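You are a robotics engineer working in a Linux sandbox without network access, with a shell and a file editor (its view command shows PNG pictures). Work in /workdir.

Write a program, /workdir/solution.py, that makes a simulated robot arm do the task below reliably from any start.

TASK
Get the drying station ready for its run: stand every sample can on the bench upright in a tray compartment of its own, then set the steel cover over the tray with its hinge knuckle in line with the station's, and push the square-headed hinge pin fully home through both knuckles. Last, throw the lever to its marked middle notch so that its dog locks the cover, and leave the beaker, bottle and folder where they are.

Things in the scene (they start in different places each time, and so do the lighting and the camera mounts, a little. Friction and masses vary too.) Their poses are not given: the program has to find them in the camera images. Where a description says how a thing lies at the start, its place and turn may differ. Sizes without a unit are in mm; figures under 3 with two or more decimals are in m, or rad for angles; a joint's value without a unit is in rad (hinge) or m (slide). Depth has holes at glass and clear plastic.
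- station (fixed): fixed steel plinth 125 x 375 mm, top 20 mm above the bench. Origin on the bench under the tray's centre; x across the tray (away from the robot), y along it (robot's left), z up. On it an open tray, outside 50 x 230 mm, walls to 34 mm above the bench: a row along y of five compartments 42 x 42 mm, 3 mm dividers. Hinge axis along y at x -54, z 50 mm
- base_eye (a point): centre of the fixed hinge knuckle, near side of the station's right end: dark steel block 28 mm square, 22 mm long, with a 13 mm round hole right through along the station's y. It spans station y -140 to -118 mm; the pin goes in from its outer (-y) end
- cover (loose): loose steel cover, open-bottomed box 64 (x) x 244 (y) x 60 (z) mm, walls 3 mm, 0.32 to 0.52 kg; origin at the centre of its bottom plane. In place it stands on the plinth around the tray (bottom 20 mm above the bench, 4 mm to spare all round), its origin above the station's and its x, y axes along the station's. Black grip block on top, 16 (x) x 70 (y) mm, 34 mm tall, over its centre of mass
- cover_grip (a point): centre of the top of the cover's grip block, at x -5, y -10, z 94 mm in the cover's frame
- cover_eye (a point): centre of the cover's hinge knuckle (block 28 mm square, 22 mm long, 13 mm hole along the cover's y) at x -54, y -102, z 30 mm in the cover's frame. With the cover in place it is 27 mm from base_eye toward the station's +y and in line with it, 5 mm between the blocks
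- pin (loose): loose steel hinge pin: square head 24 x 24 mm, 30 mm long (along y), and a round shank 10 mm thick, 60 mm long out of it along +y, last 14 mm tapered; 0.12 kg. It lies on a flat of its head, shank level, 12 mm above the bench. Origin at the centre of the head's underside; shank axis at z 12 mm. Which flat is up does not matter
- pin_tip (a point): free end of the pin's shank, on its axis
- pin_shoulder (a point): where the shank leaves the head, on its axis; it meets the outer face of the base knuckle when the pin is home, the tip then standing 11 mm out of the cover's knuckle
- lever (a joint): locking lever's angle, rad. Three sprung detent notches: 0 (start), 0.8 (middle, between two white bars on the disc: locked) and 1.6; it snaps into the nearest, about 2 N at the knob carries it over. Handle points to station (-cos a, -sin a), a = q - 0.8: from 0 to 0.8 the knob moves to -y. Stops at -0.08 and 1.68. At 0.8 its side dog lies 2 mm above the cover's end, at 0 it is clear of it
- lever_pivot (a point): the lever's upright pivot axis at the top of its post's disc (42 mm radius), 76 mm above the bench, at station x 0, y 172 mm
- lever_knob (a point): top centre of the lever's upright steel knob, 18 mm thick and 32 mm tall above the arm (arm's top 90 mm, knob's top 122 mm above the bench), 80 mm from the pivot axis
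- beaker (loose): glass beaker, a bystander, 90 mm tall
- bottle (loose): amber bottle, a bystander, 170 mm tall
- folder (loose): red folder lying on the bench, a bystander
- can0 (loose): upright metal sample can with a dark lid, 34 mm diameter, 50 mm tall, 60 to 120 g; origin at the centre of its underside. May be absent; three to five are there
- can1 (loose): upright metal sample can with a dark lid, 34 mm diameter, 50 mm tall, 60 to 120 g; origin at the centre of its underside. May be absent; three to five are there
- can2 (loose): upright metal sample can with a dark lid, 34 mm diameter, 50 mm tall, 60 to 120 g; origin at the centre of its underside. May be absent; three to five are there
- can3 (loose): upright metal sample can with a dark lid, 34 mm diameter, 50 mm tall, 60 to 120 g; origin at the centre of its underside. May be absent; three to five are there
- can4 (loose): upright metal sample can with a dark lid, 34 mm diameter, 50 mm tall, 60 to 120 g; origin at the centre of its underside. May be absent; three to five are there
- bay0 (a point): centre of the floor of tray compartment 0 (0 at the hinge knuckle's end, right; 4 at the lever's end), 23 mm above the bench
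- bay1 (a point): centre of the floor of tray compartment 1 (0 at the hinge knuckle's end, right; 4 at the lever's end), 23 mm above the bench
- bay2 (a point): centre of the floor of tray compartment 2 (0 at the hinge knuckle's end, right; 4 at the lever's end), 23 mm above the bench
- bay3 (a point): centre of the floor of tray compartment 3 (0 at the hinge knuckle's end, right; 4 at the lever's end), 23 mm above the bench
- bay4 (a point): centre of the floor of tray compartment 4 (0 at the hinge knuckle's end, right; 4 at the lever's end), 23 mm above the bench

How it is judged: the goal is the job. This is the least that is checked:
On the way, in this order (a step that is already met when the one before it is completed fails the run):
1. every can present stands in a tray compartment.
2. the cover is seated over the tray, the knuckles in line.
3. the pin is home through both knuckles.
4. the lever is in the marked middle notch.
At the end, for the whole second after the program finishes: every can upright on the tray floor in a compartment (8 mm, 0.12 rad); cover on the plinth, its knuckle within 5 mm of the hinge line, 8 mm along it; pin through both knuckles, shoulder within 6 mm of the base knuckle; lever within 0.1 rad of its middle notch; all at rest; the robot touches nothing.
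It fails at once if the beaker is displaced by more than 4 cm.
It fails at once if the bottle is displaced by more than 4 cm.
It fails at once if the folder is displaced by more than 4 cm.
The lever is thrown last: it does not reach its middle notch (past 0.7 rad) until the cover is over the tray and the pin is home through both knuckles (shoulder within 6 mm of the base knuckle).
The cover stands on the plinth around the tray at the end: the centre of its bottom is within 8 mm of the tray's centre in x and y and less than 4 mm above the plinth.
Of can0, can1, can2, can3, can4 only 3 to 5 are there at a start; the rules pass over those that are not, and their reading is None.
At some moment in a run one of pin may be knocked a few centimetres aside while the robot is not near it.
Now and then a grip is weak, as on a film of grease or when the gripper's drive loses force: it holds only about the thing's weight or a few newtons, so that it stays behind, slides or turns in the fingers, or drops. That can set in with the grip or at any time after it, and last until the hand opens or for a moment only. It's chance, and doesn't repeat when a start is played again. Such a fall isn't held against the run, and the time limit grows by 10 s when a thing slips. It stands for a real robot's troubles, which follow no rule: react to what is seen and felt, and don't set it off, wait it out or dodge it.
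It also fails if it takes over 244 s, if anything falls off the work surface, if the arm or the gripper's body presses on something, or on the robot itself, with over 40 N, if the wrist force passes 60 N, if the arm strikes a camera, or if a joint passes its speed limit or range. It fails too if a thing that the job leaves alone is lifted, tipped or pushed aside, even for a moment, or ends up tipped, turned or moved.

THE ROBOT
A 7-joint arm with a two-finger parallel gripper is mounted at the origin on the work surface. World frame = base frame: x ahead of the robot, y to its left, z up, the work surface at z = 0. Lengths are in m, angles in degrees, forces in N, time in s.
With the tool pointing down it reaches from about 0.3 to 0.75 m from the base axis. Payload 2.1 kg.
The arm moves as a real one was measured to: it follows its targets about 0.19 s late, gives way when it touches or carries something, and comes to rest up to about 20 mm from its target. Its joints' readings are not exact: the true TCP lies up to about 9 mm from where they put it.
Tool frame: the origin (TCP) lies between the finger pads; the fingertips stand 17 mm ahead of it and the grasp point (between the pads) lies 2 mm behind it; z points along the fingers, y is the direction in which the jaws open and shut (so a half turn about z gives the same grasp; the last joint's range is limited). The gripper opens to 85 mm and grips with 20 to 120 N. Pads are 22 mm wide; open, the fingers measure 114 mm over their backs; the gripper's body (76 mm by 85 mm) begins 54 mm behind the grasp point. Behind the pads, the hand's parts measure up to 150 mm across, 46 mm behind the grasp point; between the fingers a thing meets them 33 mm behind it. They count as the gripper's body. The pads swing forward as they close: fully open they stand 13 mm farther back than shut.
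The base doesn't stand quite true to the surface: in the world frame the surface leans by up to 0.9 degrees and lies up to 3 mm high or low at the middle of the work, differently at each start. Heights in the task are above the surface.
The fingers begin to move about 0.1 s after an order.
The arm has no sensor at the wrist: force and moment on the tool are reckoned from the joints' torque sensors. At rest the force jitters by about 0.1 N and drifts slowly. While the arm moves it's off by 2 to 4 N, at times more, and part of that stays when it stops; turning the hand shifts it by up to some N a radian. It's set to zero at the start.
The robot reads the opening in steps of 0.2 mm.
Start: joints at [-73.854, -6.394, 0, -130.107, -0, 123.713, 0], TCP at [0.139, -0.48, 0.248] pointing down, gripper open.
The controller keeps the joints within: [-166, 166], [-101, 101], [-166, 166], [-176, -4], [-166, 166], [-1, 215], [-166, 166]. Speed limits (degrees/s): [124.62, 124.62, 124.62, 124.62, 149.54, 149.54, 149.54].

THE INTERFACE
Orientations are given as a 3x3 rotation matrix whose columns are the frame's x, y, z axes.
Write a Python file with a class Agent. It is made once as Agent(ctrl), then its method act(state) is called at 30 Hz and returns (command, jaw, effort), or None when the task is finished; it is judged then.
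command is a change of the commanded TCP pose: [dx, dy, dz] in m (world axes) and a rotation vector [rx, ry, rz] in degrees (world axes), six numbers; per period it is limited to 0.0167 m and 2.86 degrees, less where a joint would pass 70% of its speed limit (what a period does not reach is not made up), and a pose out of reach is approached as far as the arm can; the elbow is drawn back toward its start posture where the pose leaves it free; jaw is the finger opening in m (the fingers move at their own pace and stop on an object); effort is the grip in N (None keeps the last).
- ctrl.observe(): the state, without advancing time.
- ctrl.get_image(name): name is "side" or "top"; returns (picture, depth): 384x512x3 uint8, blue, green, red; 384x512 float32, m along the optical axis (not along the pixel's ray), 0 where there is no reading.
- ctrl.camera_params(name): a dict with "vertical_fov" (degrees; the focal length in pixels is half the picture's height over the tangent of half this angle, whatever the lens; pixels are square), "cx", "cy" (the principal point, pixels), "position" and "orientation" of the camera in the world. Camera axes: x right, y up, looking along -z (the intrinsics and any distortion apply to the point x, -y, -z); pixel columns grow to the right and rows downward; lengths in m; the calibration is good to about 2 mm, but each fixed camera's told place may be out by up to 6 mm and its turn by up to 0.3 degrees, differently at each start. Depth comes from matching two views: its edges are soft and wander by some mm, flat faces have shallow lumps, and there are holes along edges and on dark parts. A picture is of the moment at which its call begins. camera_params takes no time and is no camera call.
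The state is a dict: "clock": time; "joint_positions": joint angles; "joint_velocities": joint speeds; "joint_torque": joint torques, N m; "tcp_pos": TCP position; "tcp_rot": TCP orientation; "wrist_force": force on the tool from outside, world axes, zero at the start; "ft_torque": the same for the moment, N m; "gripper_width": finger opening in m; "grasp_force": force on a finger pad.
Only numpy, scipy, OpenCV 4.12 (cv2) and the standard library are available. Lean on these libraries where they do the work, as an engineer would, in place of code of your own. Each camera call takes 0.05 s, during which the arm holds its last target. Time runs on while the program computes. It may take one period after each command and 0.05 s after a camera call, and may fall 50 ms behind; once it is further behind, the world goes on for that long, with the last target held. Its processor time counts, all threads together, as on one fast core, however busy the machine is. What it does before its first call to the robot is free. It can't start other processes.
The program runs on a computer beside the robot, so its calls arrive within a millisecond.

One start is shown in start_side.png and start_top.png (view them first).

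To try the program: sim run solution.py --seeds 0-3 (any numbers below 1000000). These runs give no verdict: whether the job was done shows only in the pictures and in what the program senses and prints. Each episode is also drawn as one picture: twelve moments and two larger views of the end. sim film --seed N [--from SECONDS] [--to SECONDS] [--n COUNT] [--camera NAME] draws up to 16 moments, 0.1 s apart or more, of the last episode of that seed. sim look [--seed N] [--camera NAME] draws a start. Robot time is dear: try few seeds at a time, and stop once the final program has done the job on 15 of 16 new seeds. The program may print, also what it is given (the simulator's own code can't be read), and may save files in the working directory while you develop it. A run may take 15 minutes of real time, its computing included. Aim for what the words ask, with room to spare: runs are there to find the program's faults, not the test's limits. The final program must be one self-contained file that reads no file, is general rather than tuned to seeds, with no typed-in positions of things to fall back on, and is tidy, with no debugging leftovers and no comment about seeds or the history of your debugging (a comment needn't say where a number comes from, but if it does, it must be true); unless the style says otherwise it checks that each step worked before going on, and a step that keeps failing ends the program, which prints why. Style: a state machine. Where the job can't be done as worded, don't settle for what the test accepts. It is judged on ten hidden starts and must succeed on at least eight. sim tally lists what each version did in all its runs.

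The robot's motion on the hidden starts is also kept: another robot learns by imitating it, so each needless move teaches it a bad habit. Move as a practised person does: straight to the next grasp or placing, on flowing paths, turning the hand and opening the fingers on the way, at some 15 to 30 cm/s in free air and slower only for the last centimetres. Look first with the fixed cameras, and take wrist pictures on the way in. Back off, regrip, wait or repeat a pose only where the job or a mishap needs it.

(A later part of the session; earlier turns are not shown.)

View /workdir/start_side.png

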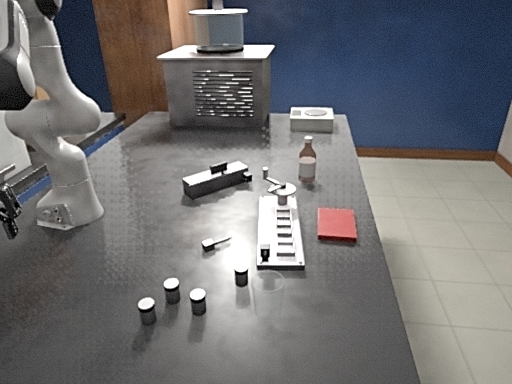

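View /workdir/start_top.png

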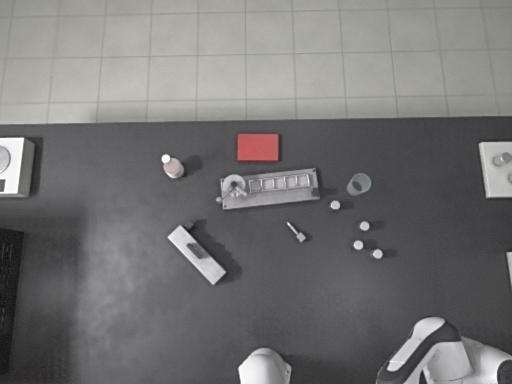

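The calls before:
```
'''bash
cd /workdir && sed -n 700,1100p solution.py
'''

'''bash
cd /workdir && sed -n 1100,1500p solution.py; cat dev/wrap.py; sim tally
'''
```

```text
        rows = reading.sensitivity(centre)[:3]
        for axis in (view.camera.across(centre, level) for level in np.eye(3)[:2]):
            self.update(axis @ rows, axis @ (centre - expected()[:3, 3]), 0.001)
        if np.isfinite(rise):
            self.update(rows[2], centre[2] + rise - expected()[2, 3], 0.002)


class Motion:
    """Makes the hand follow a sum of overlapping smooth moves in (x, y, z, yaw, pitch, roll)."""

    def __init__(self, reading, hand, clock):
        self.goal = coords(hand @ DOWN)
        self.moves, self.time, self.clock = [], 0.0, clock
        self.trail = deque([np.r_[clock, self.goal]], maxlen=20)
        self.commanded = reading.tool
        self.trim, self.sliding, self.error = np.zeros(6), np.zeros(7), np.zeros(6)
        self.offset, self.trimming = np.zeros(6), np.eye(6)

    def add(self, change, duration, delay=0.0):
        self.moves.append((self.time + delay, duration, change))
        self.goal = self.goal + change

    def advance(self, shift):
        self.goal = self.goal + np.r_[shift, 0, 0, 0]

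    def remaining(self):
        return max([start + duration - self.time for start, duration, _ in self.moves], default=0.0)

    def reference(self, ahead=0.0):
        where = self.goal.copy()
        for start, duration, change in self.moves:
            where -= change * (1 - ease(np.clip((self.time + ahead - start) / duration, 0, 1)))
        return where

    def brake(self):
        now, soon = self.reference(), self.reference(0.1)
        self.goal, self.moves = soon, [(self.time - 0.15, 0.3, 2 * (soon - now))]
        self.trimming = np.eye(6)

    def relax(self, direction):
        """Stop pressing along a direction: the target comes back to where the hand is."""
        here, slack = self.reference(), direction * (direction @ self.lead[:3])
        here[:3] -= slack
        self.offset[:3] += slack
        self.goal, self.moves = here, []
        self.trail = deque([np.r_[self.clock, here]], maxlen=20)

    def command(self, reading, hand, clock):
        self.time += min(clock - self.clock, 1.6 * PERIOD)
        self.clock = clock
        self.moves = [move for move in self.moves if move[0] + move[1] > self.time]
        where = self.reference()
        self.trail.append(np.r_[clock, where])
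        trail = np.array(self.trail)
        halfway, past = (np.array([np.interp(clock - age, trail[:, 0], column) for column in trail.T[1:]])
                         for age in (LAG / 2, LAG))
        target, due = pose(*where) @ DOWN, pose(*past) @ DOWN
        velocity = difference(target, due) / LAG
        acceleration = (where - 2 * halfway + past)[:3] / (LAG / 2) ** 2
        self.error, self.lead = difference(due, hand), difference(target, hand)

        # Integral action for the standing error, fading at speed.
        speed = np.linalg.norm(velocity * [1, 1, 1, 0.2, 0.2, 0.2])
        bound = np.r_[[0.006] * 3, [0.02] * 3]
        self.trim += self.trimming @ np.clip(self.error, -bound, bound) * PERIOD * 3.0 / (1 + (speed / 0.1) ** 2)
        self.trim = np.clip(self.trim, -6 * bound, 6 * bound)

        # Lead the arm by the spring travel that friction, damping and inertia take up.
        J = reading.jacobian(hand[:3, 3])
        inverse = np.linalg.pinv(J)
        self.sliding += 0.35 * (np.tanh(inverse @ self.lead / 0.005) - self.sliding)
        flange = reading.jacobian(hand[:3, 3] - 0.16 * hand[:3, 2])
        stiffness = flange.T @ TOOL_STIFFNESS @ flange + JOINT_STIFFNESS
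        torque = 0.85 * JOINT_FRICTION * self.sliding + JOINT_DAMPING * (inverse @ velocity)
        push = J @ np.linalg.solve(stiffness, torque) + np.r_[0.005 * acceleration, 0, 0, 0]

        self.offset += 0.35 * (difference(reading.tool, hand) - self.offset)
        step = difference(displaced(target, self.trim + push + self.offset), self.commanded)
        step /= max(1, np.linalg.norm(step[:3]) / 0.016, np.linalg.norm(step[3:]) / np.radians(2.8))
        self.commanded = displaced(self.commanded, step)
        return step


# ---------------------------------------------------------------- the job

Hold = namedtuple("Hold", "name width grasp reading")


class Agent:
    """State machine. Each state is a generator of commands that returns the next state."""

    def __init__(self, ctrl):
        self.ctrl = ctrl
        self.top = self.side = self.scene = self.to_scene = self.start_pose = self.cover_start = None
        self.state = self.reading = self.motion = self.held = None
        self.eye = HandEye()
        self.jaw, self.effort = 0.085, 40
        self.forces = deque(maxlen=12)
        self.failures, self.placed = Counter(), []
        self.machine = self.run()

    def act(self, state):
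        self.state = state
        if self.motion:
            self.sense()
        return next(self.machine, None)

    def run(self):
        state = self.survey
        try:
            while state:
                try:
                    state = yield from state()
                except Mishap as mishap:
                    print(f"{self.state['clock']:.1f} s, {state.__name__}: {mishap}")
                    self.count_try(state.__name__, mishap)
                    if self.motion:
                        self.motion.brake()
                        state = self.put_back if self.held else self.recover
            print(f"Done at {self.state['clock']:.1f} s.")
        except Stop as stop:
            print(f"Stopped: {stop}.")

    def count_try(self, step, reason):
        self.failures[step] += 1
        if self.failures[step] >= MAX_TRIES:
            raise Stop(f"{step} keeps failing: {reason}")

    # ------------------------------------------------------------ sensing

    def sense(self):
        self.reading = Reading(self.state, self.to_scene)
        self.forces.append(self.state["wrist_force"])

    @property
    def hand(self):
        return self.eye.hand(self.reading)

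    def jolt(self):
        """The wrist force's change over the last moments; its level drifts too much to be used."""
        return self.forces[-1] - np.median(list(self.forces)[:8], axis=0)

    def snapshot(self, camera):
        """A view, with the arm's reading brought up to its moment."""
        self.state = self.ctrl.observe()
        self.reading = Reading(self.state, self.to_scene)
        return camera.look()

    def look(self):
        """A top view, which also refines the hand's calibration."""
        view = self.snapshot(self.top)
        self.eye.sight_cap(view, self.reading)
        return view

    # ------------------------------------------------------------ moving

    def tick(self):
        step = self.motion.command(self.reading, self.hand, self.state["clock"])
        to_world = self.to_scene[:3, :3].T
        yield np.r_[to_world @ step[:3], np.degrees(to_world @ step[3:])], self.jaw, self.effort
        if self.state["clock"] > TIME_LIMIT:
            raise Stop("out of time")
        if self.held and self.state["gripper_width"] < self.held.width - 0.005:
            raise Mishap(f"the {self.held.name} slipped in the fingers")

    def wait(self, seconds):
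        end = self.state["clock"] + seconds
        while self.state["clock"] < end:
            yield from self.tick()

    def follow(self, early=0.0):
        """Run the planned moves until `early` before their end."""
        while self.motion.remaining() > early:
            yield from self.tick()
            if self.jolt()[2] > 14 and self.motion.reference(0.03)[2] < self.motion.trail[0][3]:
                self.motion.relax(UP)
                raise Mishap("the hand came down on something")
            if np.linalg.norm(self.jolt()) > 25:
                self.motion.relax(-self.jolt() / np.linalg.norm(self.jolt()))
                raise Mishap("the hand ran into something")

    def settle(self, tolerance, patience=1.0):
        yield from self.follow()
        end = self.state["clock"] + patience
        while self.state["clock"] < end and np.linalg.norm(self.motion.lead * [1, 1, 0.6, 0.1, 0.1, 0.1]) > tolerance:
            yield from self.tick()

    def change_to(self, target):
        """From the present goal to a hand pose, turning the way that joint 7's range allows."""
        change = coords(target @ DOWN) - self.motion.goal
        azimuth = np.arctan2(target[1, 3], target[0, 3])
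        change[3] = azimuth + wrap(coords(target @ DOWN)[3] - azimuth) - self.motion.goal[3]
        return change

    def shift(self, target, duration):
        self.motion.add(self.change_to(target), duration)

    def travel(self, target, opening=0.0, headroom=0.022):
        """Plan one flowing move up, across and down to a hand pose. Returns the time its descent takes."""
        start, change = self.motion.goal, self.change_to(target)
        end = start + change
        boxes = hand_boxes(max(self.state["gripper_width"], opening))
        if self.held:
            boxes.append(LOAD_BOXES[self.held.name])
        height = max(travel_height(self.scene.obstacles(), start, end, boxes) + headroom, end[2])
        rise, across = max(height - start[2], 0), change * [1, 1, 0, 1, 1, 1]
        length = np.hypot(np.linalg.norm(across[:3]), max(start[2] - height, 0))
        across_time = max(length / SPEED, np.linalg.norm(across[3:]) / TURN_SPEED, 0.6)
        delay = 0.0
        if rise > 0:
            rise_time = 0.35 + rise / 0.3
            self.motion.add(np.r_[rise * UP, 0, 0, 0], rise_time)
            cleared = np.interp(1 - headroom / rise, ease(np.linspace(0, 1, 21)), np.linspace(0, rise_time, 21))
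            delay = max(cleared - 0.06, 0)
        else:
            self.motion.add(np.r_[(height - start[2]) * UP, 0, 0, 0], across_time)
        self.motion.add(across, across_time, delay)
        drop_time = 0.4 + (height - end[2]) / 0.2
        if height > end[2]:
            self.motion.add(np.r_[(end[2] - height) * UP, 0, 0, 0], drop_time, delay + across_time - 0.25)
        return drop_time if height > end[2] else 0.0

    def approach(self, grasp, opening, check=None):
        """Go to a grasp, opening the fingers on the way. `check` is given a top view taken before the descent."""
        drop_time = self.travel(grasp, opening)
        yield from self.follow(early=max(self.motion.remaining() - 0.45, drop_time))
        self.jaw = opening
        if check:
            yield from self.follow(early=drop_time + 0.1)
            check(self.look())
        yield from self.settle(0.003, 0.6)

    def grip(self, name, width, grasp, effort, check=None):
        """Close on a thing. `check` is given a top view taken while the fingers start to move."""
        opening, self.jaw, self.effort = self.jaw, 0.0, effort
        yield from self.tick()
        try:
            view = self.look()
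            if check:
                check(view)
            yield from self.close_on(name, width)
        except Mishap:
            self.jaw = opening
            yield from self.wait(0.3)
            raise
        self.held = Hold(name, self.state["gripper_width"], grasp, self.reading)

    def close_on(self, name, width):
        end, widths = self.state["clock"] + 1.2, deque(maxlen=3)
        while self.state["clock"] < end and not (len(widths) == 3 and np.ptp(widths) < 0.0003 and widths[0] < width + 0.007):
            yield from self.tick()
            widths.append(self.state["gripper_width"])
        if abs(self.state["gripper_width"] - width) > 0.004:
            raise Mishap(f"the fingers closed to {self.state['gripper_width'] * 1000:.0f} mm, not on the {name}")

    def release(self, gap=0.014):
        """Open the fingers a little. Returns a top view taken while they move."""
        self.held, self.jaw = None, min(self.state["gripper_width"] + gap, 0.085)
        yield from self.tick()
        view = self.look()
        end = self.state["clock"] + 0.6
        while self.state["clock"] < end and self.state["gripper_width"] < self.jaw - gap / 2:
            yield from self.tick()
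        return view

    def carrying(self, grasp):
        """The hand pose that brings the held thing's grasp frame to `grasp`."""
        return grasp @ np.linalg.inv(self.eye.in_hand(self.held))

    def held_pose(self):
        return self.hand @ self.eye.in_hand(self.held)

    def lower(self, floor, gate=np.inf):
        """Creep down until the load lands; above `gate`, only while it is well in line. Returns its height over `floor`."""
        patience, speed = self.state["clock"] + 2.0, 0.0
        while self.held_pose()[2, 3] > floor - 0.004:
            astray = np.linalg.norm(self.motion.lead * [1, 1, 0, 0, 0, 0.1 * (self.held.name == "cover")]) > 0.0015
            slow = astray and self.held_pose()[2, 3] > gate and self.state["clock"] < patience
            speed += 0.4 * ((0.006 if slow else 0.032) - speed)
            self.motion.advance(-speed * PERIOD * UP)
            yield from self.tick()
            if self.jolt()[2] > 5 or self.motion.error[2] < -0.008 and not self.motion.moves:
                break
        self.motion.relax(UP)
        return self.held_pose()[2, 3] - floor

    def set_down(self, grasp, rim):
        """Lower the load into a nest whose rim is `rim` over its floor, trying aside while it lands on the rim."""
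        for offset in [(0, 0), (0.0045, 0), (-0.0045, 0), (0, -0.0045), (0, 0.0045)]:
            if any(offset):
                self.motion.add(np.r_[0.005 * UP, 0, 0, 0], 0.25)
                yield from self.follow()
                self.shift(self.carrying(pose(*(self.scene.station[:3, :3] @ [*offset, rim + 0.005])) @ grasp), 0.35)
                yield from self.settle(0.0015)
            height = yield from self.lower(grasp[2, 3], gate=grasp[2, 3] + rim + 0.002)
            if abs(height - rim) > 0.0035:
                break
        if abs(height) < 0.003:
            self.eye.sight_held(self.held, self.reading, grasp[:3, 3], UP, -height, 0.001)
        return height

    def lay_down(self, grasp, sag=0.0):
        """Carry the load to a place on the bench and let go of it. It may hang as much as `sag` lower than it was taken."""
        self.travel(self.carrying(pose(z=0.015 + sag) @ grasp), headroom=0.022 + sag)
        yield from self.follow(early=0.1)
        yield from self.lower(grasp[2, 3])
        yield from self.release(0.022)

    def make_room(self, thing, grasp, width, top):
        """The widest useful opening that fits around a low thing. If none does, drags the thing clear and returns None."""
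        obstacles, where = self.scene.obstacles(thing), coords(grasp @ DOWN)
        for gap in (0.022, 0.016, 0.011):
            if clearance(obstacles, where, width + gap) > gap / 5:
                return width + gap
        pulls = [np.r_[0.04 * normal, 0, 0, 0] for normal in circle(1, 0, 12)[:, 3:]]
        pull = max(pulls, key=lambda p: sum(min(clearance(obstacles, where + s * p, width), 0.03) for s in (0.3, 0.6, 1)))
        press = pose(*where[:2], top + 0.017, where[3]) @ DOWN
        yield from self.approach(pose(z=0.008) @ press, 0.0)
        self.motion.trimming = np.diag([1.0, 1, 0, 1, 1, 1])
        self.shift(pose(z=-0.009) @ press, 0.8)
        self.motion.add(pull, 1.2, 0.9)
        yield from self.wait(2.3)
        self.motion.relax(UP)
        self.motion.trimming = np.eye(6)
        self.count_try("make_room", "there is no room for the fingers")
        return None

    def push_along_hinge(self, distance_left, free_until):
        """Push until the pin stops or `distance_left()` is used up; from `free_until` on, the hinge guides the hand."""
        axis = self.scene.station[:3, 1]
        calm, speed = np.median(self.forces, axis=0), 0.0
        while (left := distance_left()) > -0.003:
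            guided = left < free_until
            self.motion.trimming = np.diag([0.0, 0, 0, 1, 1, 1]) if guided else np.eye(6)
            speed += 0.3 * ((0.045 if 0.012 < left < PIN_LENGTH - 0.012 else 0.025) - speed)
            self.motion.advance(speed * PERIOD * axis)
            yield from self.tick()
            resistance = axis @ (calm - np.mean(list(self.forces)[-2:], axis=0))
            may_bind = guided and left > 0.005
            if resistance > (20 if may_bind else 10) or axis @ self.motion.error[:3] > (0.03 if may_bind else 0.01):
                break
        self.motion.relax(axis)
        self.motion.trimming = np.eye(6)
        return distance_left()

    # ------------------------------------------------------------ states

    def survey(self):
        """Find everything before the arm moves."""
        yield np.zeros(6), self.jaw, self.effort
        self.top, self.side = Camera(self.ctrl, "top"), Camera(self.ctrl, "side")
        view = self.top.look(3)
        self.to_scene = self.top.level(view)
        self.side.level(self.side.look())
        self.sense()
        self.scene = scene = Scene(view)
        scene.find_loose(view)
        if scene.cover is None or scene.pin is None or not 3 <= len(scene.cans) <= 5:
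            raise Mishap("the cover, the pin or some cans are not to be seen")
        self.eye.sight_scale(scene.scale_error)
        self.start_pose, self.cover_start = self.hand, scene.cover
        self.motion = Motion(self.reading, self.hand, self.state["clock"])
        return self.pick_can

    def pick_can(self):
        """Take the handiest can with room for the fingers; one that has come to rest on the station goes first."""
        scene, opening = self.scene, 2 * CAN_RADIUS + 0.022
        upright = [can for can in scene.cans if not can.lying]
        if not upright or any(can.lying and can.pose[2, 3] > 0 for can in scene.cans):
            return self.stand_can_up
        square, choices = coords(scene.station)[3] - np.pi / 2, []
        for can in upright:
            spot = can.pose[:3, 3] + CAN_GRASP * UP
            obstacles = scene.obstacles(can.pose)
            obstacles = obstacles[near(obstacles, spot, 0.16)]
            for turn in np.radians(np.arange(-45, 125, 15)):
                tight = max(0.012 - clearance(obstacles, np.r_[spot, square + turn], opening), 0)
                cost = 100 * tight + 0.3 * abs(turn) + 0.3 * np.linalg.norm(spot - self.hand[:3, 3]) - 10 * spot[2]
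                choices.append((cost, can, pose(*spot, square + turn) @ DOWN))
        _, can, grasp = min(choices, key=lambda choice: choice[0])
        yield from self.approach(grasp, opening, None if scene.filled else scene.track)
        yield from self.grip("can", 2 * CAN_RADIUS, grasp, 60, self.check_tray)
        scene.cans = [other for other in scene.cans if not near(other.pose[:3, 3], can.pose[:3, 3], 0.02)]
        return self.place_can

    def place_can(self):
        """The compartments are filled from far to near, so that no can is carried over another."""
        scene, rim = self.scene, TRAY_RIM - TRAY_FLOOR
        free = [i for i in range(5) if i not in scene.filled]
        index = free[min(scene.can_count, 5) - len(scene.filled) - 1]
        grasp = scene.bay(index) @ pose(z=CAN_GRASP, yaw=-np.pi / 2) @ DOWN
        self.travel(self.carrying(pose(z=rim + 0.012) @ grasp))
        yield from self.follow(early=0.12)
        height = yield from self.set_down(grasp, rim)
        if abs(height) < 0.003:
            self.placed.append((index, self.held, self.reading))
        scene.track((yield from self.release()))
        scene.filled.add(index)
        if scene.cans:
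            return self.pick_can
        return self.recover if scene.missing_cans() else self.pick_cover
```

```text
        return self.recover if scene.missing_cans() else self.pick_cover

    def check_tray(self, view):
        """Make sure of the cans in the tray. Where those just put there came to stand calibrates the hand."""
        scene = self.scene
        states = {index: scene.bay_state(view, index) for index in scene.filled}
        if {"empty", "wrong"} & set(states.values()):
            raise Mishap("a can does not stand in its compartment")
        for index, hold, reading in self.placed:
            can, share, _ = view.fit(scene.bay(index), CAN_OUTLINE, (0.007, 0.004, 0.003))
            if states[index] == "can" and share > 0.55:
                for axis, sigma in zip(scene.station[:3, :2].T, (0.0009, 0.0015)):
                    reckoned = self.eye.hand(reading) @ self.eye.in_hand(hold) @ pose(z=CAN_GRASP)
                    self.eye.sight_held(hold, reading, can[:3, 3], axis, axis @ (can - reckoned)[:3, 3], sigma)
        self.placed = [entry for entry in self.placed if states[entry[0]] == "hidden"]
        scene.track(view)

    def check_bench(self, view):
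        if any(can.pose[2, 3] == 0 for can in self.scene.find_standing_cans(view, *self.scene.loose(view))):
            raise Mishap("a can still stands on the bench")

    def stand_can_up(self):
        """Lay a fallen can on a clear spot, take it again with the hand leaning, and lean the other way."""
        scene = self.scene
        scene.cans.sort(key=lambda can: (not can.lying, -can.pose[2, 3]))
        can = scene.cans[0].pose
        obstacles = scene.obstacles(can)

        def awkwardness(spot):
            room = np.min(np.hypot(*(obstacles[:, :2] - spot[:2]).T) - obstacles[:, 2])
            return 20 * max(0.075 - room, 0) + np.linalg.norm(spot - can[:3, 3])

        x, y, _ = min(patch(0.36, 0.56, -0.36, 0.36, 0, 0.02), key=awkwardness)
        spot = pose(x, y, 0, np.arctan2(y, x) - np.pi / 2)
        lid = 1 if np.cos(coords(can)[3] - np.arctan2(can[1, 3], can[0, 3]) + 0.7) > 0 else -1
        level = pose(z=0.023) @ DOWN
        grasp = can @ pose(yaw=0 if lid > 0 else np.pi) @ level
        opening = yield from self.make_room(can, grasp, 2 * CAN_RADIUS, can[2, 3] + 2 * CAN_RADIUS)
        if not opening:
            return self.recover
        yield from self.approach(grasp, opening)
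        yield from self.grip("lying can", 2 * CAN_RADIUS, grasp, 60)
        del scene.cans[0]
        yield from self.lay_down(spot @ level)

        leaning = pose(lid * 0.006, 0, 0.025, 0, lid * np.pi / 4) @ DOWN
        self.shift(spot @ leaning, 1.2)
        yield from self.settle(0.002)
        yield from self.grip("lying can", 2 * CAN_RADIUS, spot @ leaning, 80)
        stood = spot @ pose(z=CAN_HEIGHT / 2, pitch=-lid * np.pi / 2) @ pose(z=-CAN_RADIUS) @ leaning
        self.motion.add(np.r_[0.04 * UP, 0, 0, 0], 0.5)
        self.motion.add(self.change_to(self.carrying(pose(z=0.018) @ stood)), 2.4, 0.3)
        yield from self.settle(0.003)
        yield from self.lower(stood[2, 3])
        yield from self.release(0.026)

        grasp = spot @ pose(z=CAN_GRASP) @ DOWN
        self.shift(grasp, 1.2)
        yield from self.settle(0.002)
        yield from self.grip("can", 2 * CAN_RADIUS, grasp, 60)
        return self.place_can

    def pick_cover(self):
        scene = self.scene
        misplaced = scene.cover_on_station()
        grasp = scene.cover @ COVER_GRASP
        yield from self.approach(grasp, GRIP_WIDTH + 0.032, None if misplaced else self.check_tray)
        yield from self.grip("cover", GRIP_WIDTH, grasp, 90, None if misplaced else self.check_bench)
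        scene.cover = None
        return self.put_back if misplaced else self.place_cover

    def held_cover(self):
        return self.held_pose() @ np.linalg.inv(COVER_GRASP)

    def sight_cover_sides(self, view):
        """The pads have centred the cover, so its long sides show where the hand truly is."""
        for side in COVER_SIDES[:4]:
            cover = self.held_cover()
            offsets, seen = view.find_edges(cover, side, 0.01)
            inner = transform(cover, side[:, :3] - 0.014 * side[:, 3:])
            offsets = offsets[seen & (abs((view.surface(inner) - inner)[:, 2]) < 0.012)]
            if len(offsets) >= 6 and np.mean(abs(offsets - np.median(offsets)) < 0.0012) > 0.7:
                point, normal = transform(cover, side[:, :3].mean(axis=0)), cover[:3, :3] @ side[0, 3:]
                self.eye.sight_held(self.held, self.reading, point, view.camera.across(point, normal), np.median(offsets), 0.0008)

    def sight_cover_sag(self):
        """Allow for the cover having slid down in the fingers, as the side camera shows."""
        points = self.snapshot(self.side).points[::2, ::2]
        p = local(self.held_cover(), points)
        sag = p[within(p, -0.018, 0.018, -0.105, -0.06) & (abs(p[..., 2] - 0.05) < 0.025), 2] - COVER_HEIGHT
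        if len(sag) > 5 and np.median(sag) < -0.0045:
            self.held = self.held._replace(grasp=pose(z=np.median(sag)) @ self.held.grasp)

    def place_cover(self):
        scene, rim = self.scene, TRAY_RIM - PLINTH_TOP
        grasp = scene.seat() @ COVER_GRASP
        view = self.look()
        self.sight_cover_sides(view)
        self.check_tray(view)
        side_view = self.side.look()
        hover = pose(z=0.085) @ grasp
        drop_time = self.travel(self.carrying(hover))
        yield from self.follow(early=drop_time + 0.45 * (self.motion.remaining() - drop_time))
        scene.track(self.look())
        yield from self.follow(early=drop_time - 0.1)
        self.sight_cover_sag()
        self.motion.add(self.change_to(self.carrying(pose(z=rim + 0.01) @ grasp)), 1.1, max(self.motion.remaining() - 0.25, 0))
        yield from self.follow(early=0.12)
        height = yield from self.set_down(grasp, rim)
        if height > 0.004:
            self.sight_cover_sag()
            height = (self.held_pose() - grasp)[2, 3]
        if height > 0.006:
            raise Mishap(f"the cover stopped {height * 1000:.0f} mm over the plinth")
        scene.cover = scene.seat()
        view = yield from self.release(0.022)
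        scene.track(view)
        # From above the arm now often hides the pin.
        if scene.pin is not None and scene.pin_left(side_view, self.side.look()):
            scene.pin = None
        return self.pick_pin

    def check_cover(self, view):
        if self.scene.cover_state(view) == "wrong":
            raise Mishap("the cover is not seated")

    def pick_pin(self):
        scene = self.scene
        if scene.pin is None:
            raise Mishap("the pin is no longer where it was")
        grasp = scene.pin @ PIN_GRASP
        opening = yield from self.make_room(scene.pin, grasp, HEAD_WIDTH, scene.pin[2, 3] + HEAD_WIDTH)
        if not opening:
            return self.recover
        yield from self.approach(grasp, opening)
        yield from self.grip("pin", HEAD_WIDTH, grasp, 80, self.check_cover)
        scene.pin = None
        return self.insert_pin

    def insert_pin(self):
        scene = self.scene
        home, axes = scene.pin_home() @ PIN_GRASP, scene.station[:3, :3]

        def distance_left():
            return axes[:, 1] @ (home - self.held_pose())[:3, 3]

        self.travel(self.carrying(pose(*(axes @ [0, -PIN_LENGTH - 0.011, 0])) @ home))
        yield from self.settle(0.0015)
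        for x, z in [(0, 0), (0, 0.006), (0, -0.006), (0.006, 0), (-0.006, 0), (0, 0.013)]:
            if x or z:
                self.motion.add(np.r_[-0.008 * axes[:, 1], 0, 0, 0], 0.3)
                yield from self.follow()
                self.shift(self.carrying(pose(*(axes @ [x, -left - 0.008, z])) @ home), 0.35)
                yield from self.settle(0.0015)
            left = yield from self.push_along_hinge(distance_left, PIN_LENGTH - 0.004)
            if left < 0.008:
                yield from self.release()
                scene.pin = scene.pin_home()
                return self.throw_lever
        self.motion.add(np.r_[(left - PIN_LENGTH - 0.015) * axes[:, 1], 0, 0, 0], 1.0)
        yield from self.settle(0.003)
        raise Mishap(f"the pin stops {left * 1000:.0f} mm short")

    def nudge_pin(self):
        """Push a pin that stands out of the hinge home with the shut fingers."""
        scene = self.scene
        behind = pose(0, -PIN_SHOULDER - 0.011, 0.018, -np.pi / 2) @ DOWN
        end = scene.pin_home() @ behind
        yield from self.approach(scene.pin @ pose(y=-0.011) @ behind, 0.0)
        yield from self.push_along_hinge(lambda: scene.station[:3, 1] @ (end - self.hand)[:3, 3], PIN_LENGTH)
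        self.motion.add(np.r_[-0.008 * scene.station[:3, 1], 0, 0, 0], 0.3)
        yield from self.follow()
        return self.throw_lever

    def check_hinge(self, view):
        self.check_cover(view)
        out = self.scene.find_pin_on_hinge(view)
        if out is None or out > PIN_TOLERANCE:
            raise Mishap("the pin is not home")

    def throw_lever(self):
        """Push the knob round with the shut fingers until the middle detent takes it."""
        scene = self.scene
        bystanders = np.vstack([disc(*vessel) for vessel in scene.vessels] + [np.zeros((1, 3))])

        def behind_knob(q, yaw, gap):
            heading = np.arctan2(-np.cos(q - LOCKED), np.sin(q - LOCKED))
            reach = KNOB_RADIUS + gap + 0.011 * abs(np.cos(heading - yaw)) + 0.007 * abs(np.sin(heading - yaw))
            x, y, _ = knob_position(q)
            return scene.station @ pose(x - reach * np.cos(heading), y - reach * np.sin(heading), 0.117, yaw) @ DOWN

        def awkwardness(yaw):
            room = min(clearance(bystanders, coords(behind_knob(q, yaw, 0.008) @ DOWN), 0) for q in (0, 0.4, 0.8))
            return 100 * max(0.02 - room, 0) + 0.3 * abs(yaw + np.radians(100))

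        yaw = min(np.radians(np.arange(-130, 10, 10)), key=awkwardness)
        yield from self.approach(behind_knob(0, yaw, 0.009), 0.0, self.check_hinge)
        for i, q in enumerate(np.linspace(0.1, LOCKED - 0.03, 5)):
            self.motion.add(self.change_to(behind_knob(q, yaw, 0)), 0.44, 0.22 * i)
        yield from self.follow()
        yield from self.wait(0.2)
        self.shift(behind_knob(LOCKED - 0.03, yaw, 0.012), 0.3)
        self.motion.add(np.r_[0.07 * UP, 0, 0, 0], 0.6, 0.1)
        yield from self.settle(0.006)
        if scene.notch(self.side.look(2)) != LOCKED:
            raise Mishap("the lever is not seen in its middle notch")
        return None

    def put_back(self):
        """Set what is still held on the bench again, to be taken afresh. A pin that is in the hinge is left there."""
        hold, self.held = self.held, None
        yield from self.wait(0.3)
        in_hinge = np.linalg.norm((self.hand - self.scene.pin_home() @ PIN_GRASP)[:3, 3]) < PIN_LENGTH + 0.004
        if hold.name == "pin" and in_hinge:
            yield from self.release(0.028)
        elif self.state["gripper_width"] > 0.003:
            self.held = hold._replace(width=self.state["gripper_width"])
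            yield from self.lay_down(self.cover_start @ COVER_GRASP if hold.name == "cover" else hold.grasp, sag=0.03)
        return self.recover

    def recover(self):
        """Draw the arm out of the top camera's way, see how things lie now, and take up the job there."""
        scene, self.placed = self.scene, []
        x, y, z, yaw, _, _ = self.motion.goal
        self.shift(pose(x, y, max(z, 0.2), yaw) @ DOWN, 0.4 + max(0.2 - z, 0) / 0.25)
        yield from self.follow(early=0.25)
        for lookout in (pose(0.27, np.clip(y, -0.15, 0.15), 0.26, np.clip(yaw, -1.8, 0.5)) @ DOWN, self.start_pose):
            self.travel(lookout)
            yield from self.settle(0.01)
            if (yield from self.look_over()):
                break
        else:
            raise Stop("a can, the cover or the pin is lost or lies so that it cannot be taken")
        if scene.seated and not scene.cans:
            if scene.pin_out is None:
                return self.pick_pin
            if scene.pin_out > PIN_TOLERANCE:
                return self.nudge_pin
            notch = scene.notch(self.top.look(2))
            if notch is None or notch > LOCKED:
                raise Stop("the lever is in neither its first nor its middle notch")
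            return None if notch == LOCKED else self.throw_lever
        return self.pick_can if scene.cans and not scene.cover_on_station() else self.pick_cover

    def look_over(self):
        """Find the loose things once they lie still. Returns whether what the next step needs was found."""
        scene, before = self.scene, None
        for _ in range(12):
            scene.find_loose(self.top.look(2))
            now = np.array(sorted(tuple(can.pose[:2, 3]) for can in scene.cans if can.lying))
            if not len(now) or before is not None and now.shape == before.shape and np.allclose(now, before, atol=0.003):
                break
            before = now
            yield from self.wait(0.4)
        yield from self.tick()
        if scene.cover is None:
            return False
        if scene.seated and not scene.cans:
            return scene.pin is not None
        return bool(scene.cans) or not scene.missing_cans() or scene.cover_on_station()
import numpy as np, pickle, os, time, traceback
exec(open(os.environ.get('SRC','/workdir/solution.py')).read())
SIDE=False; _A=Agent; _u=HandEye.update; UPD=[]
def upd(s,row,sur,sig):
    UPD.append((row,sur,sig,np.sqrt(row@s.covariance@row+sig**2),row@s.errors)); _u(s,row,sur,sig)
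HandEye.update=upd
class Spy:
    def __init__(s,c,a): s.c,s.a=c,a
    def observe(s): return s.c.observe()
    def camera_params(s,n): return s.c.camera_params(n)
    def get_image(s,n):
        r=s.c.get_image(n); s.a.ims.append((n,s.a.state,s.a.log[-1][1] if s.a.log else '',r)); return r
class Agent(_A):
    def __init__(s,c):
        s.log=[];s.ims=[];s.ev=[]; super().__init__(Spy(c,s)); s.cp={n:c.camera_params(n) for n in('top','side')}
    def name(s):
        g=s.machine; o=[]
        while g is not None and hasattr(g,'gi_code'): o.append(g.gi_code.co_name); g=g.gi_yieldfrom
        return '/'.join(x for x in o[1:] if x!='tick')
    def look(s,*a):
        v=super().look(*a)
        if SIDE and len(getattr(s.scene,'filled',[]))<2: s.state=s.ctrl.observe(); s.side.look()
        return v
    def lower(s,*a,**k):
        h=yield from super().lower(*a,**k); print('  t%.1f land %.1f lat %s'%(s.state['clock'],h*1e3,np.round(s.motion.lead[:2]*1e3,1))); return h
    def push_along_hinge(s,*a):
        h=yield from super().push_along_hinge(*a); print('  t%.1f left %.1f lead %s'%(s.state['clock'],h*1e3,np.round(s.motion.error[:3]*1e3,1))); return h
    def sight_cover_sag(s):
        h=s.held; super().sight_cover_sag()
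        if h is not s.held: print('  sag',(s.held.grasp-h.grasp)[2,3])
    def look_over(s):
        ok=yield from super().look_over(); sc=s.scene; f=lambda T: None if T is None else np.round(coords(T)*[1e3,1e3,1e3,57.3,57.3,57.3]).astype(int).tolist()
        print('  t%.1f look'%s.state['clock'],ok,'cover',f(sc.cover),'pin',f(sc.pin),sc.pin_out,sc.filled,[(f(c.pose),c.lying) for c in sc.cans]); return ok
    def check_hinge(s,v):
        print('  out',s.scene.find_pin_on_hinge(v),s.scene.cover_state(v)); super().check_hinge(v)
    def act(s,st):
        try: r=super().act(st)
        except Exception: traceback.print_exc(file=__import__('sys').stdout); r=None
        m=s.motion
        if r is not None: r=s.inject(st,r)
        if s.held and st['grasp_force']<.5*s.effort and s.held is not getattr(s,'wk',None): s.wk=s.held; print('  t%.1f weak grip on'%st['clock'],s.held.name,round(st['grasp_force'],1))
        if m is not None and r is not None: s.log.append((st,s.name(),m.trail[-1][1:],m.error.copy(),m.trim.copy(),r,s.hand))
        if r is None: s.dump()
        return r
    def inject(s,st,r): return r
    def dump(s):
        key='%06d'%int(s.cp['top']['position'][0]*1e6)
        sc=getattr(s,'scene',None)
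        pickle.dump(dict(cap=[CAP_OUTWARD,CAP_SIDEWAYS,CAP_BEHIND_TCP-.332,CAP_DOME],log=s.log,ims=s.ims[:45],cp=s.cp,upd=UPD,top=s.top.pose,side=s.side.pose,to_scene=s.to_scene,err=s.eye.errors,station=sc and sc.station,dbg=getattr(s,'dbg',None)),open('/workdir/data/r%s.pkl'%key,'wb'))
        print('log',key)
version 1, dev/grab.py: 2 runs, on seeds 0-1; peak wrist force 0 N, highest fall 0 mm, largest shift of a thing to be left alone 0 mm
version 2, dev/grab.py: 12 runs, on seeds 0-11; peak wrist force 0 N, highest fall 0 mm, largest shift of a thing to be left alone 0 mm
version 3, dev/arm.py: 1 runs, on seeds 0; peak wrist force 25 N, highest fall 0 mm, largest shift of a thing to be left alone 0 mm
version 4, dev/wrap.py: 7 runs, on seeds 0-3; peak wrist force 32 N, highest fall 15 mm, largest shift of a thing to be left alone 0 mm
version 5, dev/wrap.py: 4 runs, on seeds 3-6; peak wrist force 22 N, highest fall 1 mm, largest shift of a thing to be left alone 13 mm
version 6, dev/wrap.py: 4 runs, on seeds 4-7; peak wrist force 12 N, highest fall 2 mm, largest shift of a thing to be left alone 0 mm
version 7, dev/inj.py: 4 runs, on seeds 4-7; peak wrist force 11 N, highest fall 105 mm, largest shift of a thing to be left alone 0 mm
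version 8, dev/wrap.py: 8 runs, on seeds 8-15; peak wrist force 15 N, highest fall 1 mm, largest shift of a thing to be left alone 0 mm
version 9, dev/inj.py: 3 runs, on seeds 13-15; peak wrist force 22 N, highest fall 52 mm, largest shift of a thing to be left alone 0 mm
version 10, dev/sv.py: 28 runs, on seeds 100-127; peak wrist force 0 N, highest fall 0 mm, largest shift of a thing to be left alone 0 mm
The program as it stands hasn't run.
```

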